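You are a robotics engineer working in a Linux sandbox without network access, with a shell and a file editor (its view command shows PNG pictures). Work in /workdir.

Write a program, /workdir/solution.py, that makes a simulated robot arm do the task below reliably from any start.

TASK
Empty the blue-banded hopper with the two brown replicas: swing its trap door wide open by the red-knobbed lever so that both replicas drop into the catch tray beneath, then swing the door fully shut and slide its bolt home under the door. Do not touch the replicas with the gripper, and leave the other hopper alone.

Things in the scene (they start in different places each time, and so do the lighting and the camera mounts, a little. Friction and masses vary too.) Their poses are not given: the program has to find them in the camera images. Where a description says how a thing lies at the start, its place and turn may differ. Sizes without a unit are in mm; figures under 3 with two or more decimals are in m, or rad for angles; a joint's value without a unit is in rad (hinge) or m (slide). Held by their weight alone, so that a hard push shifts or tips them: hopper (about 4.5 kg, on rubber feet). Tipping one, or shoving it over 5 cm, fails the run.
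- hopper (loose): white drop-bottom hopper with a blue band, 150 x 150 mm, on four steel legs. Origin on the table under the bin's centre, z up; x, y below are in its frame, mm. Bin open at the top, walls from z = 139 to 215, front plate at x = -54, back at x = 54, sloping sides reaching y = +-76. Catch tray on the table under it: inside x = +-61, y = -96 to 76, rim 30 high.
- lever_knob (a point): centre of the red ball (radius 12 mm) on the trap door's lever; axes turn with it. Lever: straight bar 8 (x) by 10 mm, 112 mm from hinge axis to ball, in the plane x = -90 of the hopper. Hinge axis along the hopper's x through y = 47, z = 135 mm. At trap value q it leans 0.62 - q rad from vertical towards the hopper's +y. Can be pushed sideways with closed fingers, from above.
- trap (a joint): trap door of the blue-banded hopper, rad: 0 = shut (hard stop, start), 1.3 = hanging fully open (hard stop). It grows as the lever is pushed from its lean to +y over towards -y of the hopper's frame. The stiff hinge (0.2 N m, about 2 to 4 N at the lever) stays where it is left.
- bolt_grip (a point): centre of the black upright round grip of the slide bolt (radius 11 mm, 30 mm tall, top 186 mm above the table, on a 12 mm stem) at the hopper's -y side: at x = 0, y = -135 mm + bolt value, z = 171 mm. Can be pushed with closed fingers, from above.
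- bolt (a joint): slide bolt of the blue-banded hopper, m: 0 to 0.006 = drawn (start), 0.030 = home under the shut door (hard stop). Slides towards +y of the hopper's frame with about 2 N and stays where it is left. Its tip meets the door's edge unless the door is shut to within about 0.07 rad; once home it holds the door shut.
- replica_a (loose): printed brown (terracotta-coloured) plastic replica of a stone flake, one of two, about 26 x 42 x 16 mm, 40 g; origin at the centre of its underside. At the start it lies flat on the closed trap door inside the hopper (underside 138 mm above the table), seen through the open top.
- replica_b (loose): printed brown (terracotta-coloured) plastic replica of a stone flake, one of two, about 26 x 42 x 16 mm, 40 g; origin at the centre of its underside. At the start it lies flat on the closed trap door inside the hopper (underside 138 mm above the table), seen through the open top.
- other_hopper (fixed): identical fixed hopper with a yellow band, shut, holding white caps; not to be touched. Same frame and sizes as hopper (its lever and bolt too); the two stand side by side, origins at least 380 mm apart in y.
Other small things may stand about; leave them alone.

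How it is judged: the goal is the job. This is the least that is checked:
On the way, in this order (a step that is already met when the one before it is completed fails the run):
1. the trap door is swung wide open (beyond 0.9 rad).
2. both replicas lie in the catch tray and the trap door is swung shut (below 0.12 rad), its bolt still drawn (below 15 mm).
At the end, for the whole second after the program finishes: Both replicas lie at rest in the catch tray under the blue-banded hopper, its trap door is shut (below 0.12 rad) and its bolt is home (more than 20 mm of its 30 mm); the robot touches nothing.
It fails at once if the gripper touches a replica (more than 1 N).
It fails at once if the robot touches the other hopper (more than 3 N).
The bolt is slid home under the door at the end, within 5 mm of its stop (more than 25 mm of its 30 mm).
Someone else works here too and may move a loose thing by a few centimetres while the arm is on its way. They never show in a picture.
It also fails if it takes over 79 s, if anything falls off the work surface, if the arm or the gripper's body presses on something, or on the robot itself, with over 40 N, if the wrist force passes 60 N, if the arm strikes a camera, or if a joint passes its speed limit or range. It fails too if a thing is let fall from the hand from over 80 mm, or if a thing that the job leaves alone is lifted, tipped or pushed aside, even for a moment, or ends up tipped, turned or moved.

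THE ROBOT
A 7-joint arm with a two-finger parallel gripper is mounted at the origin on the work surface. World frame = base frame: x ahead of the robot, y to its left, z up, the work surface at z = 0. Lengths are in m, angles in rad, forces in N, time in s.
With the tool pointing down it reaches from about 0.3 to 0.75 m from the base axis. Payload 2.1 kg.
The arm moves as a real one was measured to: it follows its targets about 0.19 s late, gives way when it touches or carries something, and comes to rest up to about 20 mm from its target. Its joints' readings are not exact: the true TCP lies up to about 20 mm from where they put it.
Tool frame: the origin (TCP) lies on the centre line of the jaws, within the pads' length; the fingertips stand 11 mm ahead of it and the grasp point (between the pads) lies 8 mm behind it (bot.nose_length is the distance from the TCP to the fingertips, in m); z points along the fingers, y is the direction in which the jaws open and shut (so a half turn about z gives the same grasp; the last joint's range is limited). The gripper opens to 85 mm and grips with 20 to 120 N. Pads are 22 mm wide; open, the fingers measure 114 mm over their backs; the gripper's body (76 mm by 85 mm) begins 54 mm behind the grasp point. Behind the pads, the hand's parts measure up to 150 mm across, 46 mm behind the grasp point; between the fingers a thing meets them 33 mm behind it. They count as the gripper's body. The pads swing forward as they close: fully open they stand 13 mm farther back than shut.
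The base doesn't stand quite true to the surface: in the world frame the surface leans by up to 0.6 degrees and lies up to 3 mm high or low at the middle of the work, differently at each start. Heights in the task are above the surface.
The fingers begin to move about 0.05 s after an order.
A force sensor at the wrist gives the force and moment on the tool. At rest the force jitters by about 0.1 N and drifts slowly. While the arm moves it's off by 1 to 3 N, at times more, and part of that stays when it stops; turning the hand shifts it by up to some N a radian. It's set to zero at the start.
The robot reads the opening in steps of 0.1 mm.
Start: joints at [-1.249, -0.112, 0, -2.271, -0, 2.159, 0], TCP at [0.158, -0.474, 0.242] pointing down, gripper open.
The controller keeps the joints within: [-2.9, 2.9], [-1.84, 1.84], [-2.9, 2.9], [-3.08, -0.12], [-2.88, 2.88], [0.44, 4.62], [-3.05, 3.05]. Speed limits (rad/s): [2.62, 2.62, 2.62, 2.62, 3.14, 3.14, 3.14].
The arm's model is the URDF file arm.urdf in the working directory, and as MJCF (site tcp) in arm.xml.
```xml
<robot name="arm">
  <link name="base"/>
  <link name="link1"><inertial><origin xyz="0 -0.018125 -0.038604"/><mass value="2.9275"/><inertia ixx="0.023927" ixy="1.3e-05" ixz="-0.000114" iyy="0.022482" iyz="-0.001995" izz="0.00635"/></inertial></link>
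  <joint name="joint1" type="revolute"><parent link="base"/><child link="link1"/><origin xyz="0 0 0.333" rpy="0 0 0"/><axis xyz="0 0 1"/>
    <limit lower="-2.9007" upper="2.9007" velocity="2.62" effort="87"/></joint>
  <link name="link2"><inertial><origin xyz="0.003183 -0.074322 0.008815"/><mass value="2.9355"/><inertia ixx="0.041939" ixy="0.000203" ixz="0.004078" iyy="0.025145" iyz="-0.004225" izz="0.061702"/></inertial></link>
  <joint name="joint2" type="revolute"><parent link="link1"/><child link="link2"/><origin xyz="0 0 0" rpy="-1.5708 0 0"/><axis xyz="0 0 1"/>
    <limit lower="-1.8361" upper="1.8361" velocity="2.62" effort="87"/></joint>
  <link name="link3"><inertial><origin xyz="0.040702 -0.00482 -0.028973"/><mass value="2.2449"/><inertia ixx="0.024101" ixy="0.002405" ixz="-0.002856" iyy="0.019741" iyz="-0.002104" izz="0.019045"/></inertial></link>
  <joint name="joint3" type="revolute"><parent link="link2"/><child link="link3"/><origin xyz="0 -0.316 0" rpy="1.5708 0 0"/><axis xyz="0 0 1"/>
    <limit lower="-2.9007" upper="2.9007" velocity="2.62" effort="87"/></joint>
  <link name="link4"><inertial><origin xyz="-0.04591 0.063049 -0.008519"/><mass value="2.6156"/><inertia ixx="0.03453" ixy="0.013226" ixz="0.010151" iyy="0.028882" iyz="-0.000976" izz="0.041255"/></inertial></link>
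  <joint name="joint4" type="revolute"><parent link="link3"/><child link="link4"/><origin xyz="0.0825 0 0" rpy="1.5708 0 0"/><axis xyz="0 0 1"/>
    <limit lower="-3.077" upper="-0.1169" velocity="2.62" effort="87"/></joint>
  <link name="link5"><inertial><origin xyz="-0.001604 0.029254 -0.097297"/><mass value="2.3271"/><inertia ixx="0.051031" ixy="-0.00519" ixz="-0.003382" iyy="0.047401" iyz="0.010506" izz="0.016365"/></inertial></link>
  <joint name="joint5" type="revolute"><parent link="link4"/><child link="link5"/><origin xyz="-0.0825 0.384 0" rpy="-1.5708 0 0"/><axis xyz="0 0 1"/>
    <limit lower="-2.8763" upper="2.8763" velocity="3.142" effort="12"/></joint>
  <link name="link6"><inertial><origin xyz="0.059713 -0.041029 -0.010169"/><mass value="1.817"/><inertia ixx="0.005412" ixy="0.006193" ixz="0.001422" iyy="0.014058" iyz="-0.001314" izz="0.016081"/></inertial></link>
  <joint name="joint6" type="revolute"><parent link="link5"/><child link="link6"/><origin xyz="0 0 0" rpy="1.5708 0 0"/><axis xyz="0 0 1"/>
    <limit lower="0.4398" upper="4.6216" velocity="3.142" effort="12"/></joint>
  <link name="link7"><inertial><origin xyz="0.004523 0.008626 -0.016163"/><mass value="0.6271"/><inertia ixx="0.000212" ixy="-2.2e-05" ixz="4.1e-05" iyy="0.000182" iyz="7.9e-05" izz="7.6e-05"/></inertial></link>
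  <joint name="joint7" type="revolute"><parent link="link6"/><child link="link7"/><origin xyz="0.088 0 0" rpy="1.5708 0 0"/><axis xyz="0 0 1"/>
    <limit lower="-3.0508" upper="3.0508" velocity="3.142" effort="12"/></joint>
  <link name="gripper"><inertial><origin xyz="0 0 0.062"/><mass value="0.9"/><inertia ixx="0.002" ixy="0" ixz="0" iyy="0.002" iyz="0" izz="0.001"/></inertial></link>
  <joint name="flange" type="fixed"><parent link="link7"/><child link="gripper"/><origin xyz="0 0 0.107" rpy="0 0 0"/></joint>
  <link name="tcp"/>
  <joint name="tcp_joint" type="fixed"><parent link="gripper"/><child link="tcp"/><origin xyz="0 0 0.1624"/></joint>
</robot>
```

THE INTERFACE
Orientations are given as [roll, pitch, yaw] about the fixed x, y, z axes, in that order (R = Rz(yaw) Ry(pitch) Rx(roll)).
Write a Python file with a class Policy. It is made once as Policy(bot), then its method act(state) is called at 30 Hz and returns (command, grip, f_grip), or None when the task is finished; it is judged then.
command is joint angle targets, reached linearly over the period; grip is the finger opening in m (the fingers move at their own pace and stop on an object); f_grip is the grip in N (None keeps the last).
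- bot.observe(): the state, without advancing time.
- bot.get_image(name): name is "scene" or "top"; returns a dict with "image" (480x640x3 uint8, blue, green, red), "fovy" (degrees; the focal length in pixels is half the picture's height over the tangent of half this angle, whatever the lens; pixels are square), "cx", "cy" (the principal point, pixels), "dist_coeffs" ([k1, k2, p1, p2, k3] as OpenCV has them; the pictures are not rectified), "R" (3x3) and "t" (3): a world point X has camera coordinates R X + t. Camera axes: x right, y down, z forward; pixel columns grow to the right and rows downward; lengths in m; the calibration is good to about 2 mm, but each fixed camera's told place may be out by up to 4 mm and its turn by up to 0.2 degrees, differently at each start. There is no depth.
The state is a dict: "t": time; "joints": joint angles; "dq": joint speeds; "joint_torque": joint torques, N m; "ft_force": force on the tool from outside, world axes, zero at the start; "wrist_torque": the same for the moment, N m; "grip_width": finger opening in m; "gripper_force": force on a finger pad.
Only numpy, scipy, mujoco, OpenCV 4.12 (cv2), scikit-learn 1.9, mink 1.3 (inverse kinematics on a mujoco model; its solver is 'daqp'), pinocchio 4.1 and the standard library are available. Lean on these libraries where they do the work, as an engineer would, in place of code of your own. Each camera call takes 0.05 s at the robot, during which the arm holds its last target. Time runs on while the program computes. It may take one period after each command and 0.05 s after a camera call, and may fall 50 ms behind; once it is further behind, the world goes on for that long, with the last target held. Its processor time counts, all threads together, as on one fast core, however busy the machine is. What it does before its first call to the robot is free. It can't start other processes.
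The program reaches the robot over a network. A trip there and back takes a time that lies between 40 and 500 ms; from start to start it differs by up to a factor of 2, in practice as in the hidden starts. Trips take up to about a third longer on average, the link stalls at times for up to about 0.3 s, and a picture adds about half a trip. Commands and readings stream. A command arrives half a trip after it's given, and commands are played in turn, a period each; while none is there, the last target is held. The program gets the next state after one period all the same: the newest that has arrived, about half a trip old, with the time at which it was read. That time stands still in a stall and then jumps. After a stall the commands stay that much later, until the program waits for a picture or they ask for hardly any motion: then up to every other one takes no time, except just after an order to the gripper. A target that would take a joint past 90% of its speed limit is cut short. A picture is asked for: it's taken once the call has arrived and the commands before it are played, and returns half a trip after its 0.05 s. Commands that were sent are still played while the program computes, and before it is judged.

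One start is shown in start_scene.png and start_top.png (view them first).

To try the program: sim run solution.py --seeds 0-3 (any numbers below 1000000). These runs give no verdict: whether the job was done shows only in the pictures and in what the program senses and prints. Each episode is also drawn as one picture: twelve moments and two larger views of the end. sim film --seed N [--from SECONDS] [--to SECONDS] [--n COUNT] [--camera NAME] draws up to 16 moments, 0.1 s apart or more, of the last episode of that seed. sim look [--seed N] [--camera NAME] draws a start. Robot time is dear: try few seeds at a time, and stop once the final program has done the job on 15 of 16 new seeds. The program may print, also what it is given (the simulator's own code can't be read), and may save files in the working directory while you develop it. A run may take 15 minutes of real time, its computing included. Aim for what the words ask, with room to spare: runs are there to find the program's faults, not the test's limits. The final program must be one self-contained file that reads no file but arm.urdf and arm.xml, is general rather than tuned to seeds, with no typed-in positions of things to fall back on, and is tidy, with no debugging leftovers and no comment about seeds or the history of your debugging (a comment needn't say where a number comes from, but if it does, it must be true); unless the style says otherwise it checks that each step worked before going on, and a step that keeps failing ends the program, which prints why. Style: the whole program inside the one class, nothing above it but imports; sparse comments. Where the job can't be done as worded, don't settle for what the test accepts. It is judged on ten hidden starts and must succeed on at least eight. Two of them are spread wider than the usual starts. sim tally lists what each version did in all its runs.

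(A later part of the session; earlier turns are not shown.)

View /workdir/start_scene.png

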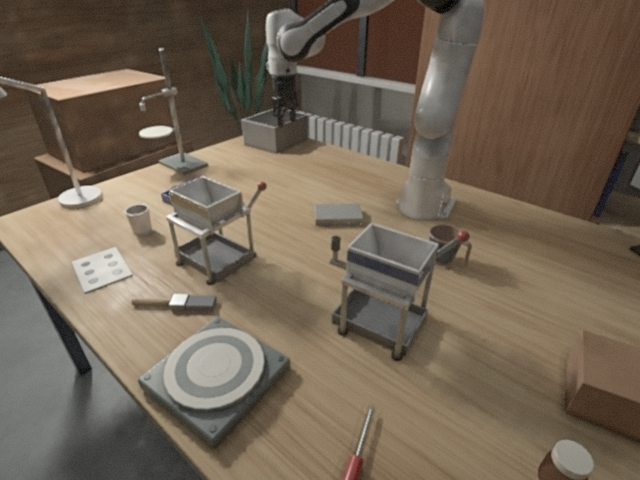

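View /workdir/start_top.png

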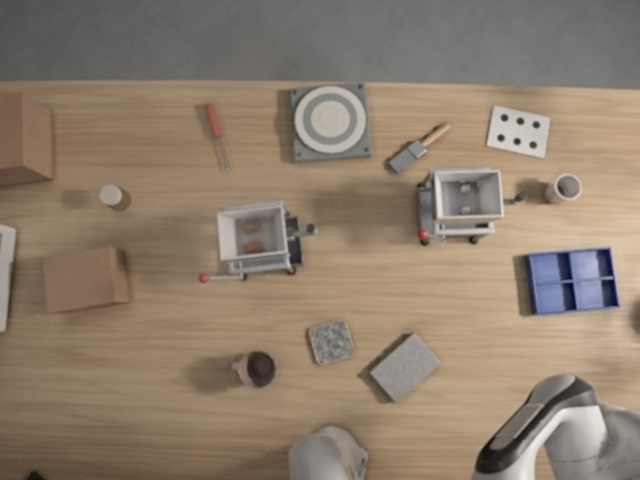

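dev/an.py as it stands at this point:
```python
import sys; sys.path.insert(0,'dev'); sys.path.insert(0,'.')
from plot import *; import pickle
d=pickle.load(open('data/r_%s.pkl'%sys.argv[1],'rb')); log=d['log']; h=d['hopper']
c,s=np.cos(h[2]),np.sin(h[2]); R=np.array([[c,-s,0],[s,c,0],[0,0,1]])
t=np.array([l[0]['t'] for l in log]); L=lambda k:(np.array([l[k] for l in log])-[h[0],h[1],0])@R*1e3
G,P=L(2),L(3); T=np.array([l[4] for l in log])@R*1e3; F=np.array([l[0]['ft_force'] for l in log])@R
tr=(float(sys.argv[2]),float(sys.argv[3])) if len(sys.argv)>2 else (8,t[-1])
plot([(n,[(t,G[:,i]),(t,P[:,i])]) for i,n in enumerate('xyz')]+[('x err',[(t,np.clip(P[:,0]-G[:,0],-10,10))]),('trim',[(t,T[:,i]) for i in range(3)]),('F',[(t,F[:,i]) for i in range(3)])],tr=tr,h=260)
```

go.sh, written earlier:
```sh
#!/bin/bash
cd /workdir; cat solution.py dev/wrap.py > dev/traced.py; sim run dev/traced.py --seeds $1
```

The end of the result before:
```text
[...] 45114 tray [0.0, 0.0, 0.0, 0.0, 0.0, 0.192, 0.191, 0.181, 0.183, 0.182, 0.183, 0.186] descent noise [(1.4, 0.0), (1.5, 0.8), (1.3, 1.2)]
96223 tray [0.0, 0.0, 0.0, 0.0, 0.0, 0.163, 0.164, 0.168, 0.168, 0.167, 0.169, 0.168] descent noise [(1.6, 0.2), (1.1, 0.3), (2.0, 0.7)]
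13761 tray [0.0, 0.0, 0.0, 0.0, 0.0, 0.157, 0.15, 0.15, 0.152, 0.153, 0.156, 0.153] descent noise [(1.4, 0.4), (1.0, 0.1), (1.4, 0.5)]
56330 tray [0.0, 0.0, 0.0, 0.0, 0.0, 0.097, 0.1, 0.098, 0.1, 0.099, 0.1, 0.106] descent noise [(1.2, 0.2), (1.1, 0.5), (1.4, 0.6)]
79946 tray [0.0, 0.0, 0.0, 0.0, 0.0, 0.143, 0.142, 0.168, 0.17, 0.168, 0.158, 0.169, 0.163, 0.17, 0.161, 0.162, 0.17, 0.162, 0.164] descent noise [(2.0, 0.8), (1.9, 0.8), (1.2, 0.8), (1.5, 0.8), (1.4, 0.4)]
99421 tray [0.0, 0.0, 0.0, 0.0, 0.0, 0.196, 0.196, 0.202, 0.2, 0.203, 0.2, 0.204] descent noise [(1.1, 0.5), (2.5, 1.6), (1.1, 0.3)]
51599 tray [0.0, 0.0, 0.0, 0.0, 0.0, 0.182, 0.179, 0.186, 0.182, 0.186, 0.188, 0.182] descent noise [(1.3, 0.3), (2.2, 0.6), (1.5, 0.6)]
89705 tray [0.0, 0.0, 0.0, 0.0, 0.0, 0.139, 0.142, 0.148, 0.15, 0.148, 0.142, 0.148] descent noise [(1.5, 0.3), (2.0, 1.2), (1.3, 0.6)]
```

```bash
cd /workdir; dev/go.sh 136,111,190,140
```

```text
seed 136: ran (53.5 s, 1.52 s of it while the program computed)
  peaks (forces smoothed over 0.04 s; joint_speed as a share of its limit): {'wrist_N': 8.65, 'joint_speed': 0.64}
  printed:
      0.5 found [ 0.5892  0.0882 -0.0536] [ 0.6461 -0.1872 -0.0376] [-1.6 -0.3] {'top': 0.5, 'scene': 0.53} {'top': -0.012, 'scene': -0.008} brown 0.2811
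      6.9 fingers scene [3.  4.2] 0.74
      6.9 fingers top [-2.   2.2] 0.54
     10.8 fingers scene [ 2.4 -2.6] 0.68
     20.9 work: pinch False dir [ 0. -0. -1.] room 0.0287 -> stop True ymax-end 0.0002 minwidth 0.005
     21.7 look ('scene',) moved [ 0.  -0.3  4. ] trap 1.276 [0.5]
     32.4 work: pinch False dir [ 0. -0. -1.] room 0.0255 -> stop True ymax-end 0.001 minwidth 0.005
     34.9 look ('scene', 'top') moved [-0.3  0.3  0. ] trap 0.002 [0.51, 0.48] brown 0.0
     39.4 fingers scene [0.8 0.2] 0.68
     49.3 work: pinch True dir [ 0.   -0.43 -0.9 ] room 0.0098 -> stop True ymax-end 0.0059 minwidth 0.0206
     52.0 look ('scene', 'top') moved [ -0.3   0.  -16. ] trap 0.002 [0.5, 0.48] brown 0.0
     52.0 bolt slid 0.028
    Done: hopper empty, door shut, bolt home
    saved 79946 cal [  3.1  -1.2   4.5  -4.1  15.2 -30.6   0.    1.8   5.   -0.8]
seed 111: ran (52.44 s, 1.38 s of it while the program computed)
  peaks (forces smoothed over 0.04 s; joint_speed as a share of its limit): {'wrist_N': 9.21, 'joint_speed': 0.65}
  printed:
      0.5 found [0.5539 0.125  0.0584] [ 0.6471 -0.1467  0.2304] [3.2 0.3] {'top': 0.49, 'scene': 0.53} {'top': -0.012, 'scene': -0.016} brown 0.2844
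      7.0 fingers scene [-1.2  2.8] 0.75
      7.0 fingers top [2.6 2.8] 0.6
     10.9 fingers scene [ 2.8 -1.6] 0.6
     20.9 work: pinch False dir [ 0. -0. -1.] room 0.0287 -> stop True ymax-end -0.0007 minwidth 0.005
     21.5 look ('scene',) moved [-0.3  0.   4. ] trap 1.3 [0.52]
     32.3 work: pinch False dir [ 0. -0. -1.] room 0.0255 -> stop True ymax-end 0.002 minwidth 0.005
     34.9 look ('scene', 'top') moved [ 0.3  0.  -4. ] trap 0.0 [0.52, 0.47] brown 0.0
     39.1 fingers scene [0.2 0.4] 0.72
     48.2 work: pinch True dir [ 0.   -0.3  -0.96] room 0.019 -> stop True ymax-end 0.0007 minwidth 0.0208
     50.9 look ('scene', 'top') moved [ 0.  -0.7 -8. ] trap 0.0 [0.54, 0.47] brown 0.0
     50.9 bolt slid 0.025
    Done: hopper empty, door shut, bolt home
    saved 49184 cal [  1.2  -0.4   3.3  -3.5  16.7 -30.8  -0.    0.7  -2.   -1. ]
seed 190: ran (50.72 s, 0.92 s of it while the program computed)
  peaks (forces smoothed over 0.04 s; joint_speed as a share of its limit): {'wrist_N': 8.04, 'joint_speed': 0.66}
  printed:
      0.4 found [0.4887 0.2368 0.0624] [ 0.6868 -0.1738 -0.4096] [-0.2 -1.2] {'top': 0.38, 'scene': 0.67} {'top': -0.04, 'scene': 0.004} brown 0.2211
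      7.2 fingers scene [-1.4  3.6] 0.77
      7.2 fingers top [0.8 1.6] 0.64
     10.8 fingers scene [ 1.8 -2.2] 0.41
     20.8 work: pinch False dir [ 0. -0. -1.] room 0.0287 -> stop True ymax-end 0.0005 minwidth 0.005
     21.3 look ('scene',) moved [0.3 0.  0. ] trap 1.28 [0.63]
     32.0 work: pinch False dir [ 0. -0. -1.] room 0.0255 -> stop True ymax-end -0.0001 minwidth 0.005
     34.5 look ('scene', 'top') moved [0.3 0.  0. ] trap 0.0 [0.63, 0.36] brown 0.0
     38.2 fingers scene [1.4 0.4] 0.77
     46.8 work: pinch False dir [ 0. -0. -1.] room 0.0394 -> stop True ymax-end 0.0022 minwidth 0.0119
     49.2 look ('scene', 'top') moved [-0.3  0.3 -4. ] trap 0.004 [0.63, 0.36] brown 0.0
     49.2 bolt slid 0.027
    Done: hopper empty, door shut, bolt home
    saved 5205 cal [  2.2  -1.2   2.5  -5.8   7.8 -30.6   0.    2.2   4.7  -1.2]
seed 140: ran (51.07 s, 1.11 s of it while the program computed)
  peaks (forces smoothed over 0.04 s; joint_speed as a share of its limit): {'wrist_N': 8.53, 'joint_speed': 0.68}
  printed:
      0.4 found [ 0.5913  0.266  -0.1096] [ 0.4954 -0.3115 -0.3096] [-1.5  2.6] {'top': 0.4, 'scene': 0.67} {'top': -0.012, 'scene': 0.0} brown 0.3022
      7.6 fingers scene [0.2 1.4] 0.71
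      7.6 fingers top [1.4 4.6] 0.65
     11.2 fingers scene [ 3.4 -2.4] 0.58
     21.4 work: pinch False dir [ 0. -0. -1.] room 0.0287 -> stop True ymax-end 0.0004 minwidth 0.005
     22.0 look ('scene',) moved [-0.3  0.   0. ] trap 1.28 [0.57]
     32.6 work: pinch False dir [ 0. -0. -1.] room 0.0255 -> stop True ymax-end -0.0001 minwidth 0.005
     35.0 look ('scene', 'top') moved [0.  0.3 4. ] trap 0.0 [0.59, 0.38] brown 0.0
     38.4 fingers scene [0.  0.6] 0.8
     47.1 work: pinch False dir [ 0. -0. -1.] room 0.0394 -> stop True ymax-end 0.002 minwidth 0.0119
     49.5 look ('scene', 'top') moved [0. 0. 4.] trap 0.0 [0.61, 0.39] brown 0.0
     49.5 bolt slid 0.028
    Done: hopper empty, door shut, bolt home
    saved 9565 cal [  3.6  -2.3   4.8  -3.4  13.5 -27.9  -0.   -3.1   0.7  -0.6]
seed 111 drawn, picture: /workdir/pics/film_22_111.png
seed 136 drawn, picture: /workdir/pics/film_22_136.png
seed 140 drawn, picture: /workdir/pics/film_22_140.png
seed 190 drawn, picture: /workdir/pics/film_22_190.png
4 run
```

```bash
cd /workdir; python dev/an.py 79946 39 51; sed -n 1,330p solution.py; awk 'length>120{print FILENAME": "FNR": "length}' solution.py
```

View /tmp/p.png

```text
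from collections import deque
from itertools import product
from types import SimpleNamespace

import cv2
import mink
import mujoco
import numpy as np
from scipy.optimize import least_squares
from scipy.spatial.transform import Rotation, Slerp


class Policy:
    """Empties and bolts the hopper, pushing lever and bolt to their stops with nearly shut fingers."""

    DT = 1 / 30
    TRIES = 3
    LAST_RETRY = 61.0  # s; a later try would not end in time

    # Hopper frame, m and rad.
    RIM = np.array([[1, 1, 1], [1, -1, 1], [-1, -1, 1], [-1, 1, 1]]) * [0.052, 0.072, 0.215]
    FRAME = np.sign(RIM) * [0.070, 0.070, 0.135]
    HINGE = np.array([-0.090, 0.047, 0.135])
    LEVER = 0.112
    LEAN = 0.62
    TRAP_OPEN = 1.3
    TRAP_SHUT = 0.045
    BOLT_GRIP = np.array([0.0, -0.135, 0.171])
    BOLT_HOME = 0.030
    HOVER = 0.290

    OPEN = 0.085
    PADDLE = 0.005  # narrower than the lever's bar, which could snag between the fingers
    FORK = 0.012  # wide enough to centre on the bolt's grip
    STRADDLE = 0.046
    REACH = 0.022  # from the fingers' centre line to the centre of a knob they push
    BACK_OFF = 0.012
    CLEARANCE = 0.020
    STOP_FORCE = 5.5
    JAM_FORCE = 9.0

    # Boxes around the nearly shut hand, in tool axes from the fingertips: low corner, high corner.
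    HAND = 0.001 * np.array([
        [[-11, -14, -10], [11, 14, 0]], [[-11, -21, -36], [11, 21, -10]], [[-19, -40, -55], [19, 40, -36]],
        [[-20, -55, -73], [20, 55, -55]], [[-20, -70, -115], [20, 70, -73]], [[-39, -44, -173], [39, 44, -72]],
        [[-45, -45, -230], [75, 75, -173]], [[-60, -60, -380], [60, 60, -230]]])

    # The arm's springs, and the part of its joint friction (N m) that is fed forward.
    JOINT_STIFFNESS = np.diag([40.0, 30, 50, 25, 35, 25, 10])
    TOOL_STIFFNESS = np.diag([400.0, 400, 400, 15, 15, 15])
    FRICTION = 0.75 * np.array([0.6, 1.1, 0.6, 0.9, 0.85, 0.6, 0.36])

    # Likely size of the seven joint offsets and of the shift between cameras and base.
    CALIBRATION_SPREAD = np.array([0.005, 0.005, 0.006, 0.008, 0.015, 0.02, 0.015, 0.005, 0.005, 0.005])

    class Failure(Exception):
        pass

    def __init__(self, bot):
        cv2.setNumThreads(1)
        self.bot = bot
        self.model = mujoco.MjModel.from_xml_path("arm.xml")
        self.model.jnt_range[3, 1] = -0.5  # keeps the elbow short of its stretched singularity
        self.data = mujoco.MjData(self.model)
        self.config = mink.Configuration(self.model)
        self.tool_task = mink.FrameTask("tcp", "site", 1.0, 0.3, lm_damping=0.1)
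        self.posture_task = mink.PostureTask(self.model, [0, 0, 0.02, 0, 0, 0, 0])
        self.posture_task.set_target(np.zeros(7))
        self.run_limits, self.plan_limits = (
            [mink.ConfigurationLimit(self.model, min_distance_from_limits=margin)] for margin in (0.08, 0.16))
        self.grip = self.OPEN
        self.calibration = np.zeros(10)
        self.sightings = []
        self.slid = 0.0
        self.pixel_shift = {"top": np.zeros(2), "scene": np.zeros(2)}
        self.trim = np.zeros(3)
        self.heading = np.zeros(7)
        self.trail = deque(maxlen=24)
        self.forces = deque(maxlen=4)
        self.job = self.run()

    def act(self, state):
        self.state = state
        self.forces.append(np.array(state["ft_force"]))
        try:
            return next(self.job), self.grip, 30.0
        except self.Failure as why:
            print(f"Stopped: {why}")
        except StopIteration:
            print("Done: hopper empty, door shut, bolt home")
        return None

    # ---- the job ----

    def run(self):
        self.config.update(np.array(self.state["joints"]))
        self.goal, self.turn = self.tip()
        self.find_hoppers()
        yield from self.glide([*self.goal[:2], self.HOVER + 0.04])
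        yield from self.retry(self.calibrate, "the fingers were not seen by both cameras")
        yield from self.retry(self.empty, "a replica is still in the hopper")
        if not self.tray_filled():
            print("The hopper is empty, but the scene camera shows no replica in the tray")
        self.drawn_bolt = self.views["top"], self.hopper
        yield from self.retry(self.lock, "the bolt is not home under a shut door")

    def retry(self, step, complaint):
        for _ in range(self.TRIES):
            if (yield from step()):
                return
            print(f"{self.state['t']:.1f} s: {complaint}")
            if self.state["t"] > self.LAST_RETRY:
                break
        raise self.Failure(complaint)

    def calibrate(self):
        self.grip = self.OPEN
        yield from self.stand_back()
        return (yield from self.sight_fingers(self.PADDLE, "scene", "top"))

    def empty(self):
        yield from self.retry(self.open_door, "the door is not wide open")
        yield from self.retry(self.shut_door, "the door is not shut")
        return self.brown_share(self.views["top"], self.hopper) < 0.03

    def open_door(self):
        yield from self.work(self.plan(self.lever_routes(self.TRAP_OPEN)), sight=True)
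        yield from self.hold(0.3)
        self.look("scene")
        return self.trap > self.TRAP_OPEN - 0.15

    def shut_door(self):
        yield from self.work(self.plan(self.lever_routes(0.0)), sight=False)
        yield from self.stand_back()
        self.look("scene", "top")
        return self.trap < self.TRAP_SHUT

    def lock(self):
        if self.trap >= self.TRAP_SHUT:
            yield from self.retry(self.shut_door, "the door is not shut")
        stopped = yield from self.work(self.plan(self.bolt_routes()), sight=True)
        yield from self.stand_back()
        self.look("scene", "top")
        self.slid = self.read_bolt()
        return stopped and self.slid > 0.021 and self.trap < 2 * self.TRAP_SHUT

    # ---- geometry and planning ----

    @staticmethod
    def place(pose, points):
        """Hopper-frame points in the world; poses (..., 3) of x, y, yaw broadcast against them."""
        x, y, yaw = np.moveaxis(np.asarray(pose), -1, 0)
        u, v, w = np.moveaxis(np.asarray(points), -1, 0)
        c, s = np.cos(yaw), np.sin(yaw)
        return np.stack(np.broadcast_arrays(x + c * u - s * v, y + s * u + c * v, w), -1)

    @staticmethod
    def grid(*axes):
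        return np.stack(np.meshgrid(*axes, indexing="ij"), -1).reshape(-1, len(axes))

    @staticmethod
    def dots(corners, spacing=0.008):
        return np.vstack([np.linspace(a, b, int(np.linalg.norm(b - a) / spacing) + 2)
                          for a, b in zip(corners[:-1], corners[1:])])

    def knob(self, trap):
        lean = self.LEAN - np.asarray(trap)
        return self.HINGE + self.LEVER * np.stack([0 * lean, np.sin(lean), np.cos(lean)], -1)

    def lever_routes(self, trap):
        traps = np.linspace(self.trap, trap, 30)
        sign = -1 if trap > 0 else 1
        depths = 0.012 - 0.010 * sign * (self.LEAN - traps)  # the ball rolls towards the fingertips
        for tilt, lean, standoff in product(0.15 * np.arange(-2, 5), (0, -0.15, 0.15, 0.3), (0.018, 0.010)):
            yield self.knob(traps), depths, sign, self.PADDLE, tilt, lean, standoff

    def bolt_routes(self):
        """Pushes from behind the grip, or a pinch of it where the other hopper takes up that room."""
        grips = self.BOLT_GRIP + np.outer([0, self.BOLT_HOME], [0, 1, 0])
        for tilt, standoff in product(0.15 * np.arange(-6, 9), (0.018, 0.010)):
            yield grips, np.full(2, 0.008), 1, self.FORK, tilt, 0.0, standoff
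        tops = grips + [[0, 0.001 + min(self.slid, 0.025), 0.009], [0, 0, 0.009]]
        for lean in (0.0, -0.15, -0.3, -0.45):
            yield tops, np.full(2, 0.009), 1, self.STRADDLE, 0.0, lean, 0.0

    def route(self, knobs, depths, sign, width, tilt, lean, standoff, quarter):
        """The fingertips' way in, stroke and way out for moving a knob along the hopper's y.

        The jaws stand across the stroke. The hand tilts about y throughout; its lean about x unwinds.
        """
        pinch = width == self.STRADDLE
        slants = Rotation.from_euler("xy", [[angle, -tilt] for angle in np.linspace(lean, 0, len(knobs))])
        stroke = knobs + depths[:, None] * slants.apply([0, 0, -1])
        if not pinch:
            stroke -= self.REACH * slants.apply([0, sign, 0])
        start = stroke[0] - [0, sign * standoff, 0]
        end = stroke[-1] - [0, 0 if pinch else sign * self.BACK_OFF, 0]
        height = self.HOVER + 0.04 * abs(np.sin(tilt))
        aside = np.array([-0.07 * np.sin(tilt) if abs(tilt) > 0.35 else 0.0, 0, 0])
        way_in = [[*(start + aside)[:2], height], start + aside, start]
        way_out = [end, end + aside, [*(end + aside)[:2], height]]
        if pinch:
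            way_in[0][1] -= np.tan(lean) * (height - start[2])
        turns = Rotation.from_euler("z", self.hopper[2]) * slants[[0, -1]] * Rotation.from_euler("xz", [np.pi, quarter])
        return SimpleNamespace(
            pose=self.hopper, width=width, pinch=pinch, turns=turns, axis=self.place(self.hopper * [0, 0, 1], [0, sign, 0]),
            way_in=self.place(self.hopper, way_in), way_out=self.place(self.hopper, way_out),
            stroke=self.place(self.hopper, np.vstack([start, stroke])))

    def obstacles(self):
        """Centres and radii of spheres that outline the other hopper and this one's bin and frame."""
        grip, up = self.BOLT_GRIP, np.array([0, 0, 1.0])
        rim, frame = (self.dots(corners[[0, 1, 2, 3, 0]]) for corners in (self.RIM, self.FRAME))
        parts = [(self.other, rim, 0.005), (self.other, frame, 0.009), (self.other, [self.knob(0.0)], 0.012),
                 (self.other, self.dots([self.HINGE, self.knob(0.0)]), 0.006),
                 (self.other, self.dots([grip + 0.008 * up, grip - 0.04 * up, [0, -0.07, 0.131]]), 0.013),
                 # Brushing this hopper is harmless, so the hand may pass it closer.
                 (self.hopper, rim, -0.005), (self.hopper, frame, -0.001)]
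        return (np.vstack([self.place(pose, points) for pose, points, _ in parts]),
                np.concatenate([np.full(len(points), radius) for _, points, radius in parts]))

    def clearance(self, route, centres, radii):
        low, high = self.HAND[:, 0].copy(), self.HAND[:, 1].copy()
        low[:4, 1] -= (route.width - self.FORK) / 2
        high[:4, 1] += (route.width - self.FORK) / 2
        rooms = []
        for way, turn in zip((route.way_in, route.way_out), route.turns.as_matrix()):
            local = ((centres - self.dots(way, 0.012)[:, None]) @ turn)[:, :, None]
            outside = np.maximum(low - local, local - high)
            distance = np.linalg.norm(np.maximum(outside, 0), axis=-1) + np.minimum(outside.max(axis=-1), 0)
            rooms.append((distance.min(axis=(0, 2)) - radii).min())
        return min(rooms)

    def reachable(self, route):
        config = mink.Configuration(self.model, self.config.q)
        for way, turn in zip((route.way_in, route.way_out), route.turns.as_matrix()):
            for tip in way:
                self.solve(config, tip, turn, self.plan_limits, 15)
                if np.linalg.norm(self.tool_task.compute_error(config)) > 0.003:
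                    return False
        return True

    def plan(self, options):
        """The plainest of the routes that the arm can reach and that keep clear of the hoppers."""
        x, y, yaw = self.hopper
        quarter = np.copysign(np.pi / 2, np.sin(np.arctan2(y, x) - yaw))
        choices = [(0.005 * abs(tilt) + 0.004 * abs(lean) - 0.15 * standoff + 1e-4 * (spin != quarter),
                    (*stroke, tilt, lean, standoff, spin))
                   for *stroke, tilt, lean, standoff in options for spin in (quarter, -quarter)]
        centres, radii = self.obstacles()
        best, best_worth, best_room = None, -np.inf, 0.0
        for cost, choice in sorted(choices, key=lambda entry: entry[0]):
            if self.CLEARANCE - cost <= best_worth:
                break
            route = self.route(*choice)
            near = np.linalg.norm(centres - route.stroke.mean(axis=0), axis=1) < 0.22
            room = min(self.CLEARANCE, self.clearance(route, centres[near], radii[near]))
            if room - cost > best_worth and self.reachable(route):
                best, best_worth, best_room = route, room - cost, room
        if best_room < 0.002:
            raise self.Failure("there is no way for the hand that is in reach and clear of the other hopper")
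        return best

    # ---- motion ----

    def tip_at(self, joints, calibration):
        self.data.qpos[:] = joints + calibration[:7]
        mujoco.mj_kinematics(self.model, self.data)
        turn = self.data.site_xmat[0].reshape(3, 3).copy()
        return self.data.site_xpos[0] + self.bot.nose_length * turn[:, 2] + calibration[7:], turn

    def tip(self):
        return self.tip_at(self.state["joints"], self.calibration)

    def force(self):
        return np.mean(self.forces, axis=0)

    def solve(self, config, tip, turn, limits, rounds):
        tcp = tip - self.calibration[7:] - self.bot.nose_length * turn[:, 2]
        self.tool_task.set_target(mink.SE3.from_rotation_and_translation(mink.SO3.from_matrix(turn), tcp))
        for _ in range(rounds):
            step = mink.solve_ik(config, [self.tool_task, self.posture_task], 1.0, "daqp", 1e-4, limits=limits)
            config.integrate_inplace(step, 1.0)

    def command(self, goal, turn, gain=1.5, free_axis=None):
        """Joint targets for a fingertip goal, with an integral trim and friction fed forward."""
        self.goal, self.turn = goal, turn
        self.trail.append(goal)
        # The arm runs late, so it is compared with the nearest of its recent goals.
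        errors = np.array(self.trail) - self.tip()[0]
        error = errors[np.argmin(np.linalg.norm(errors, axis=1))]
        if free_axis is not None:
            error = error - free_axis * (error @ free_axis)
        self.trim = np.clip(self.trim + gain * self.DT * np.clip(error, -0.01, 0.01), -0.025, 0.025)
        previous = self.config.q
        self.solve(self.config, goal + self.trim, turn, self.run_limits, 2)
        self.heading = np.clip(self.heading + (self.config.q - previous) / 0.003, -1, 1)
        jacobian = self.config.get_frame_jacobian("tcp", "site")
        stiffness = self.JOINT_STIFFNESS + jacobian.T @ self.TOOL_STIFFNESS @ jacobian
        return self.config.q - self.calibration[:7] + np.linalg.solve(stiffness, self.FRICTION * self.heading)

    def glide(self, goal, turn=None, speed=0.25):
        """Smooth move, interpolated in cylinder coordinates about the base."""
        turns = Rotation.from_matrix([self.turn, self.turn if turn is None else turn])
        angle = (turns[0].inv() * turns[1]).magnitude()
        a, b = (np.array([np.hypot(p[0], p[1]), np.arctan2(p[1], p[0]), p[2]]) for p in (self.goal, goal))
        length = np.linalg.norm((b - a) * [1, max(a[0], b[0]), 1])
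        duration = max(length / speed, angle, 2.2 * np.sqrt(length))
        gain = 1.5 if max(length, 0.3 * angle) < 0.08 * duration else 0.3
        shares = (1 - np.cos(np.linspace(0, np.pi, int(duration / self.DT) + 2)[1:])) / 2
        for share, matrix in zip(shares, Slerp([0, 1], turns)(shares).as_matrix()):
            radius, bearing, z = a + (b - a) * share
            yield self.command(np.array([radius * np.cos(bearing), radius * np.sin(bearing), z]), matrix, gain)

    def hold(self, duration, gain=1.5):
        for _ in range(round(duration / self.DT)):
            yield self.command(self.goal, self.turn, gain)

    def settle(self):
        """Holds the targets until arm and fingers are at rest."""
        yield from self.hold(0.4, gain=0)
        for _ in range(60):
            if np.abs(self.state["dq"]).max() < 0.015 and abs(self.state["grip_width"] - self.grip) < 0.002:
                return
            yield self.command(self.goal, self.turn, gain=0)

    def stand_back(self):
        """Goes where both cameras see the hopper and the fingers, tilted out from under the wrist."""
        x, y = self.hopper[0] - 0.125, self.hopper[1]
        z = self.HOVER + 0.02 + 0.6 * max(0.0, 0.40 - np.hypot(x, y))
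solution.py: 206: 124
solution.py: 526: 124
```

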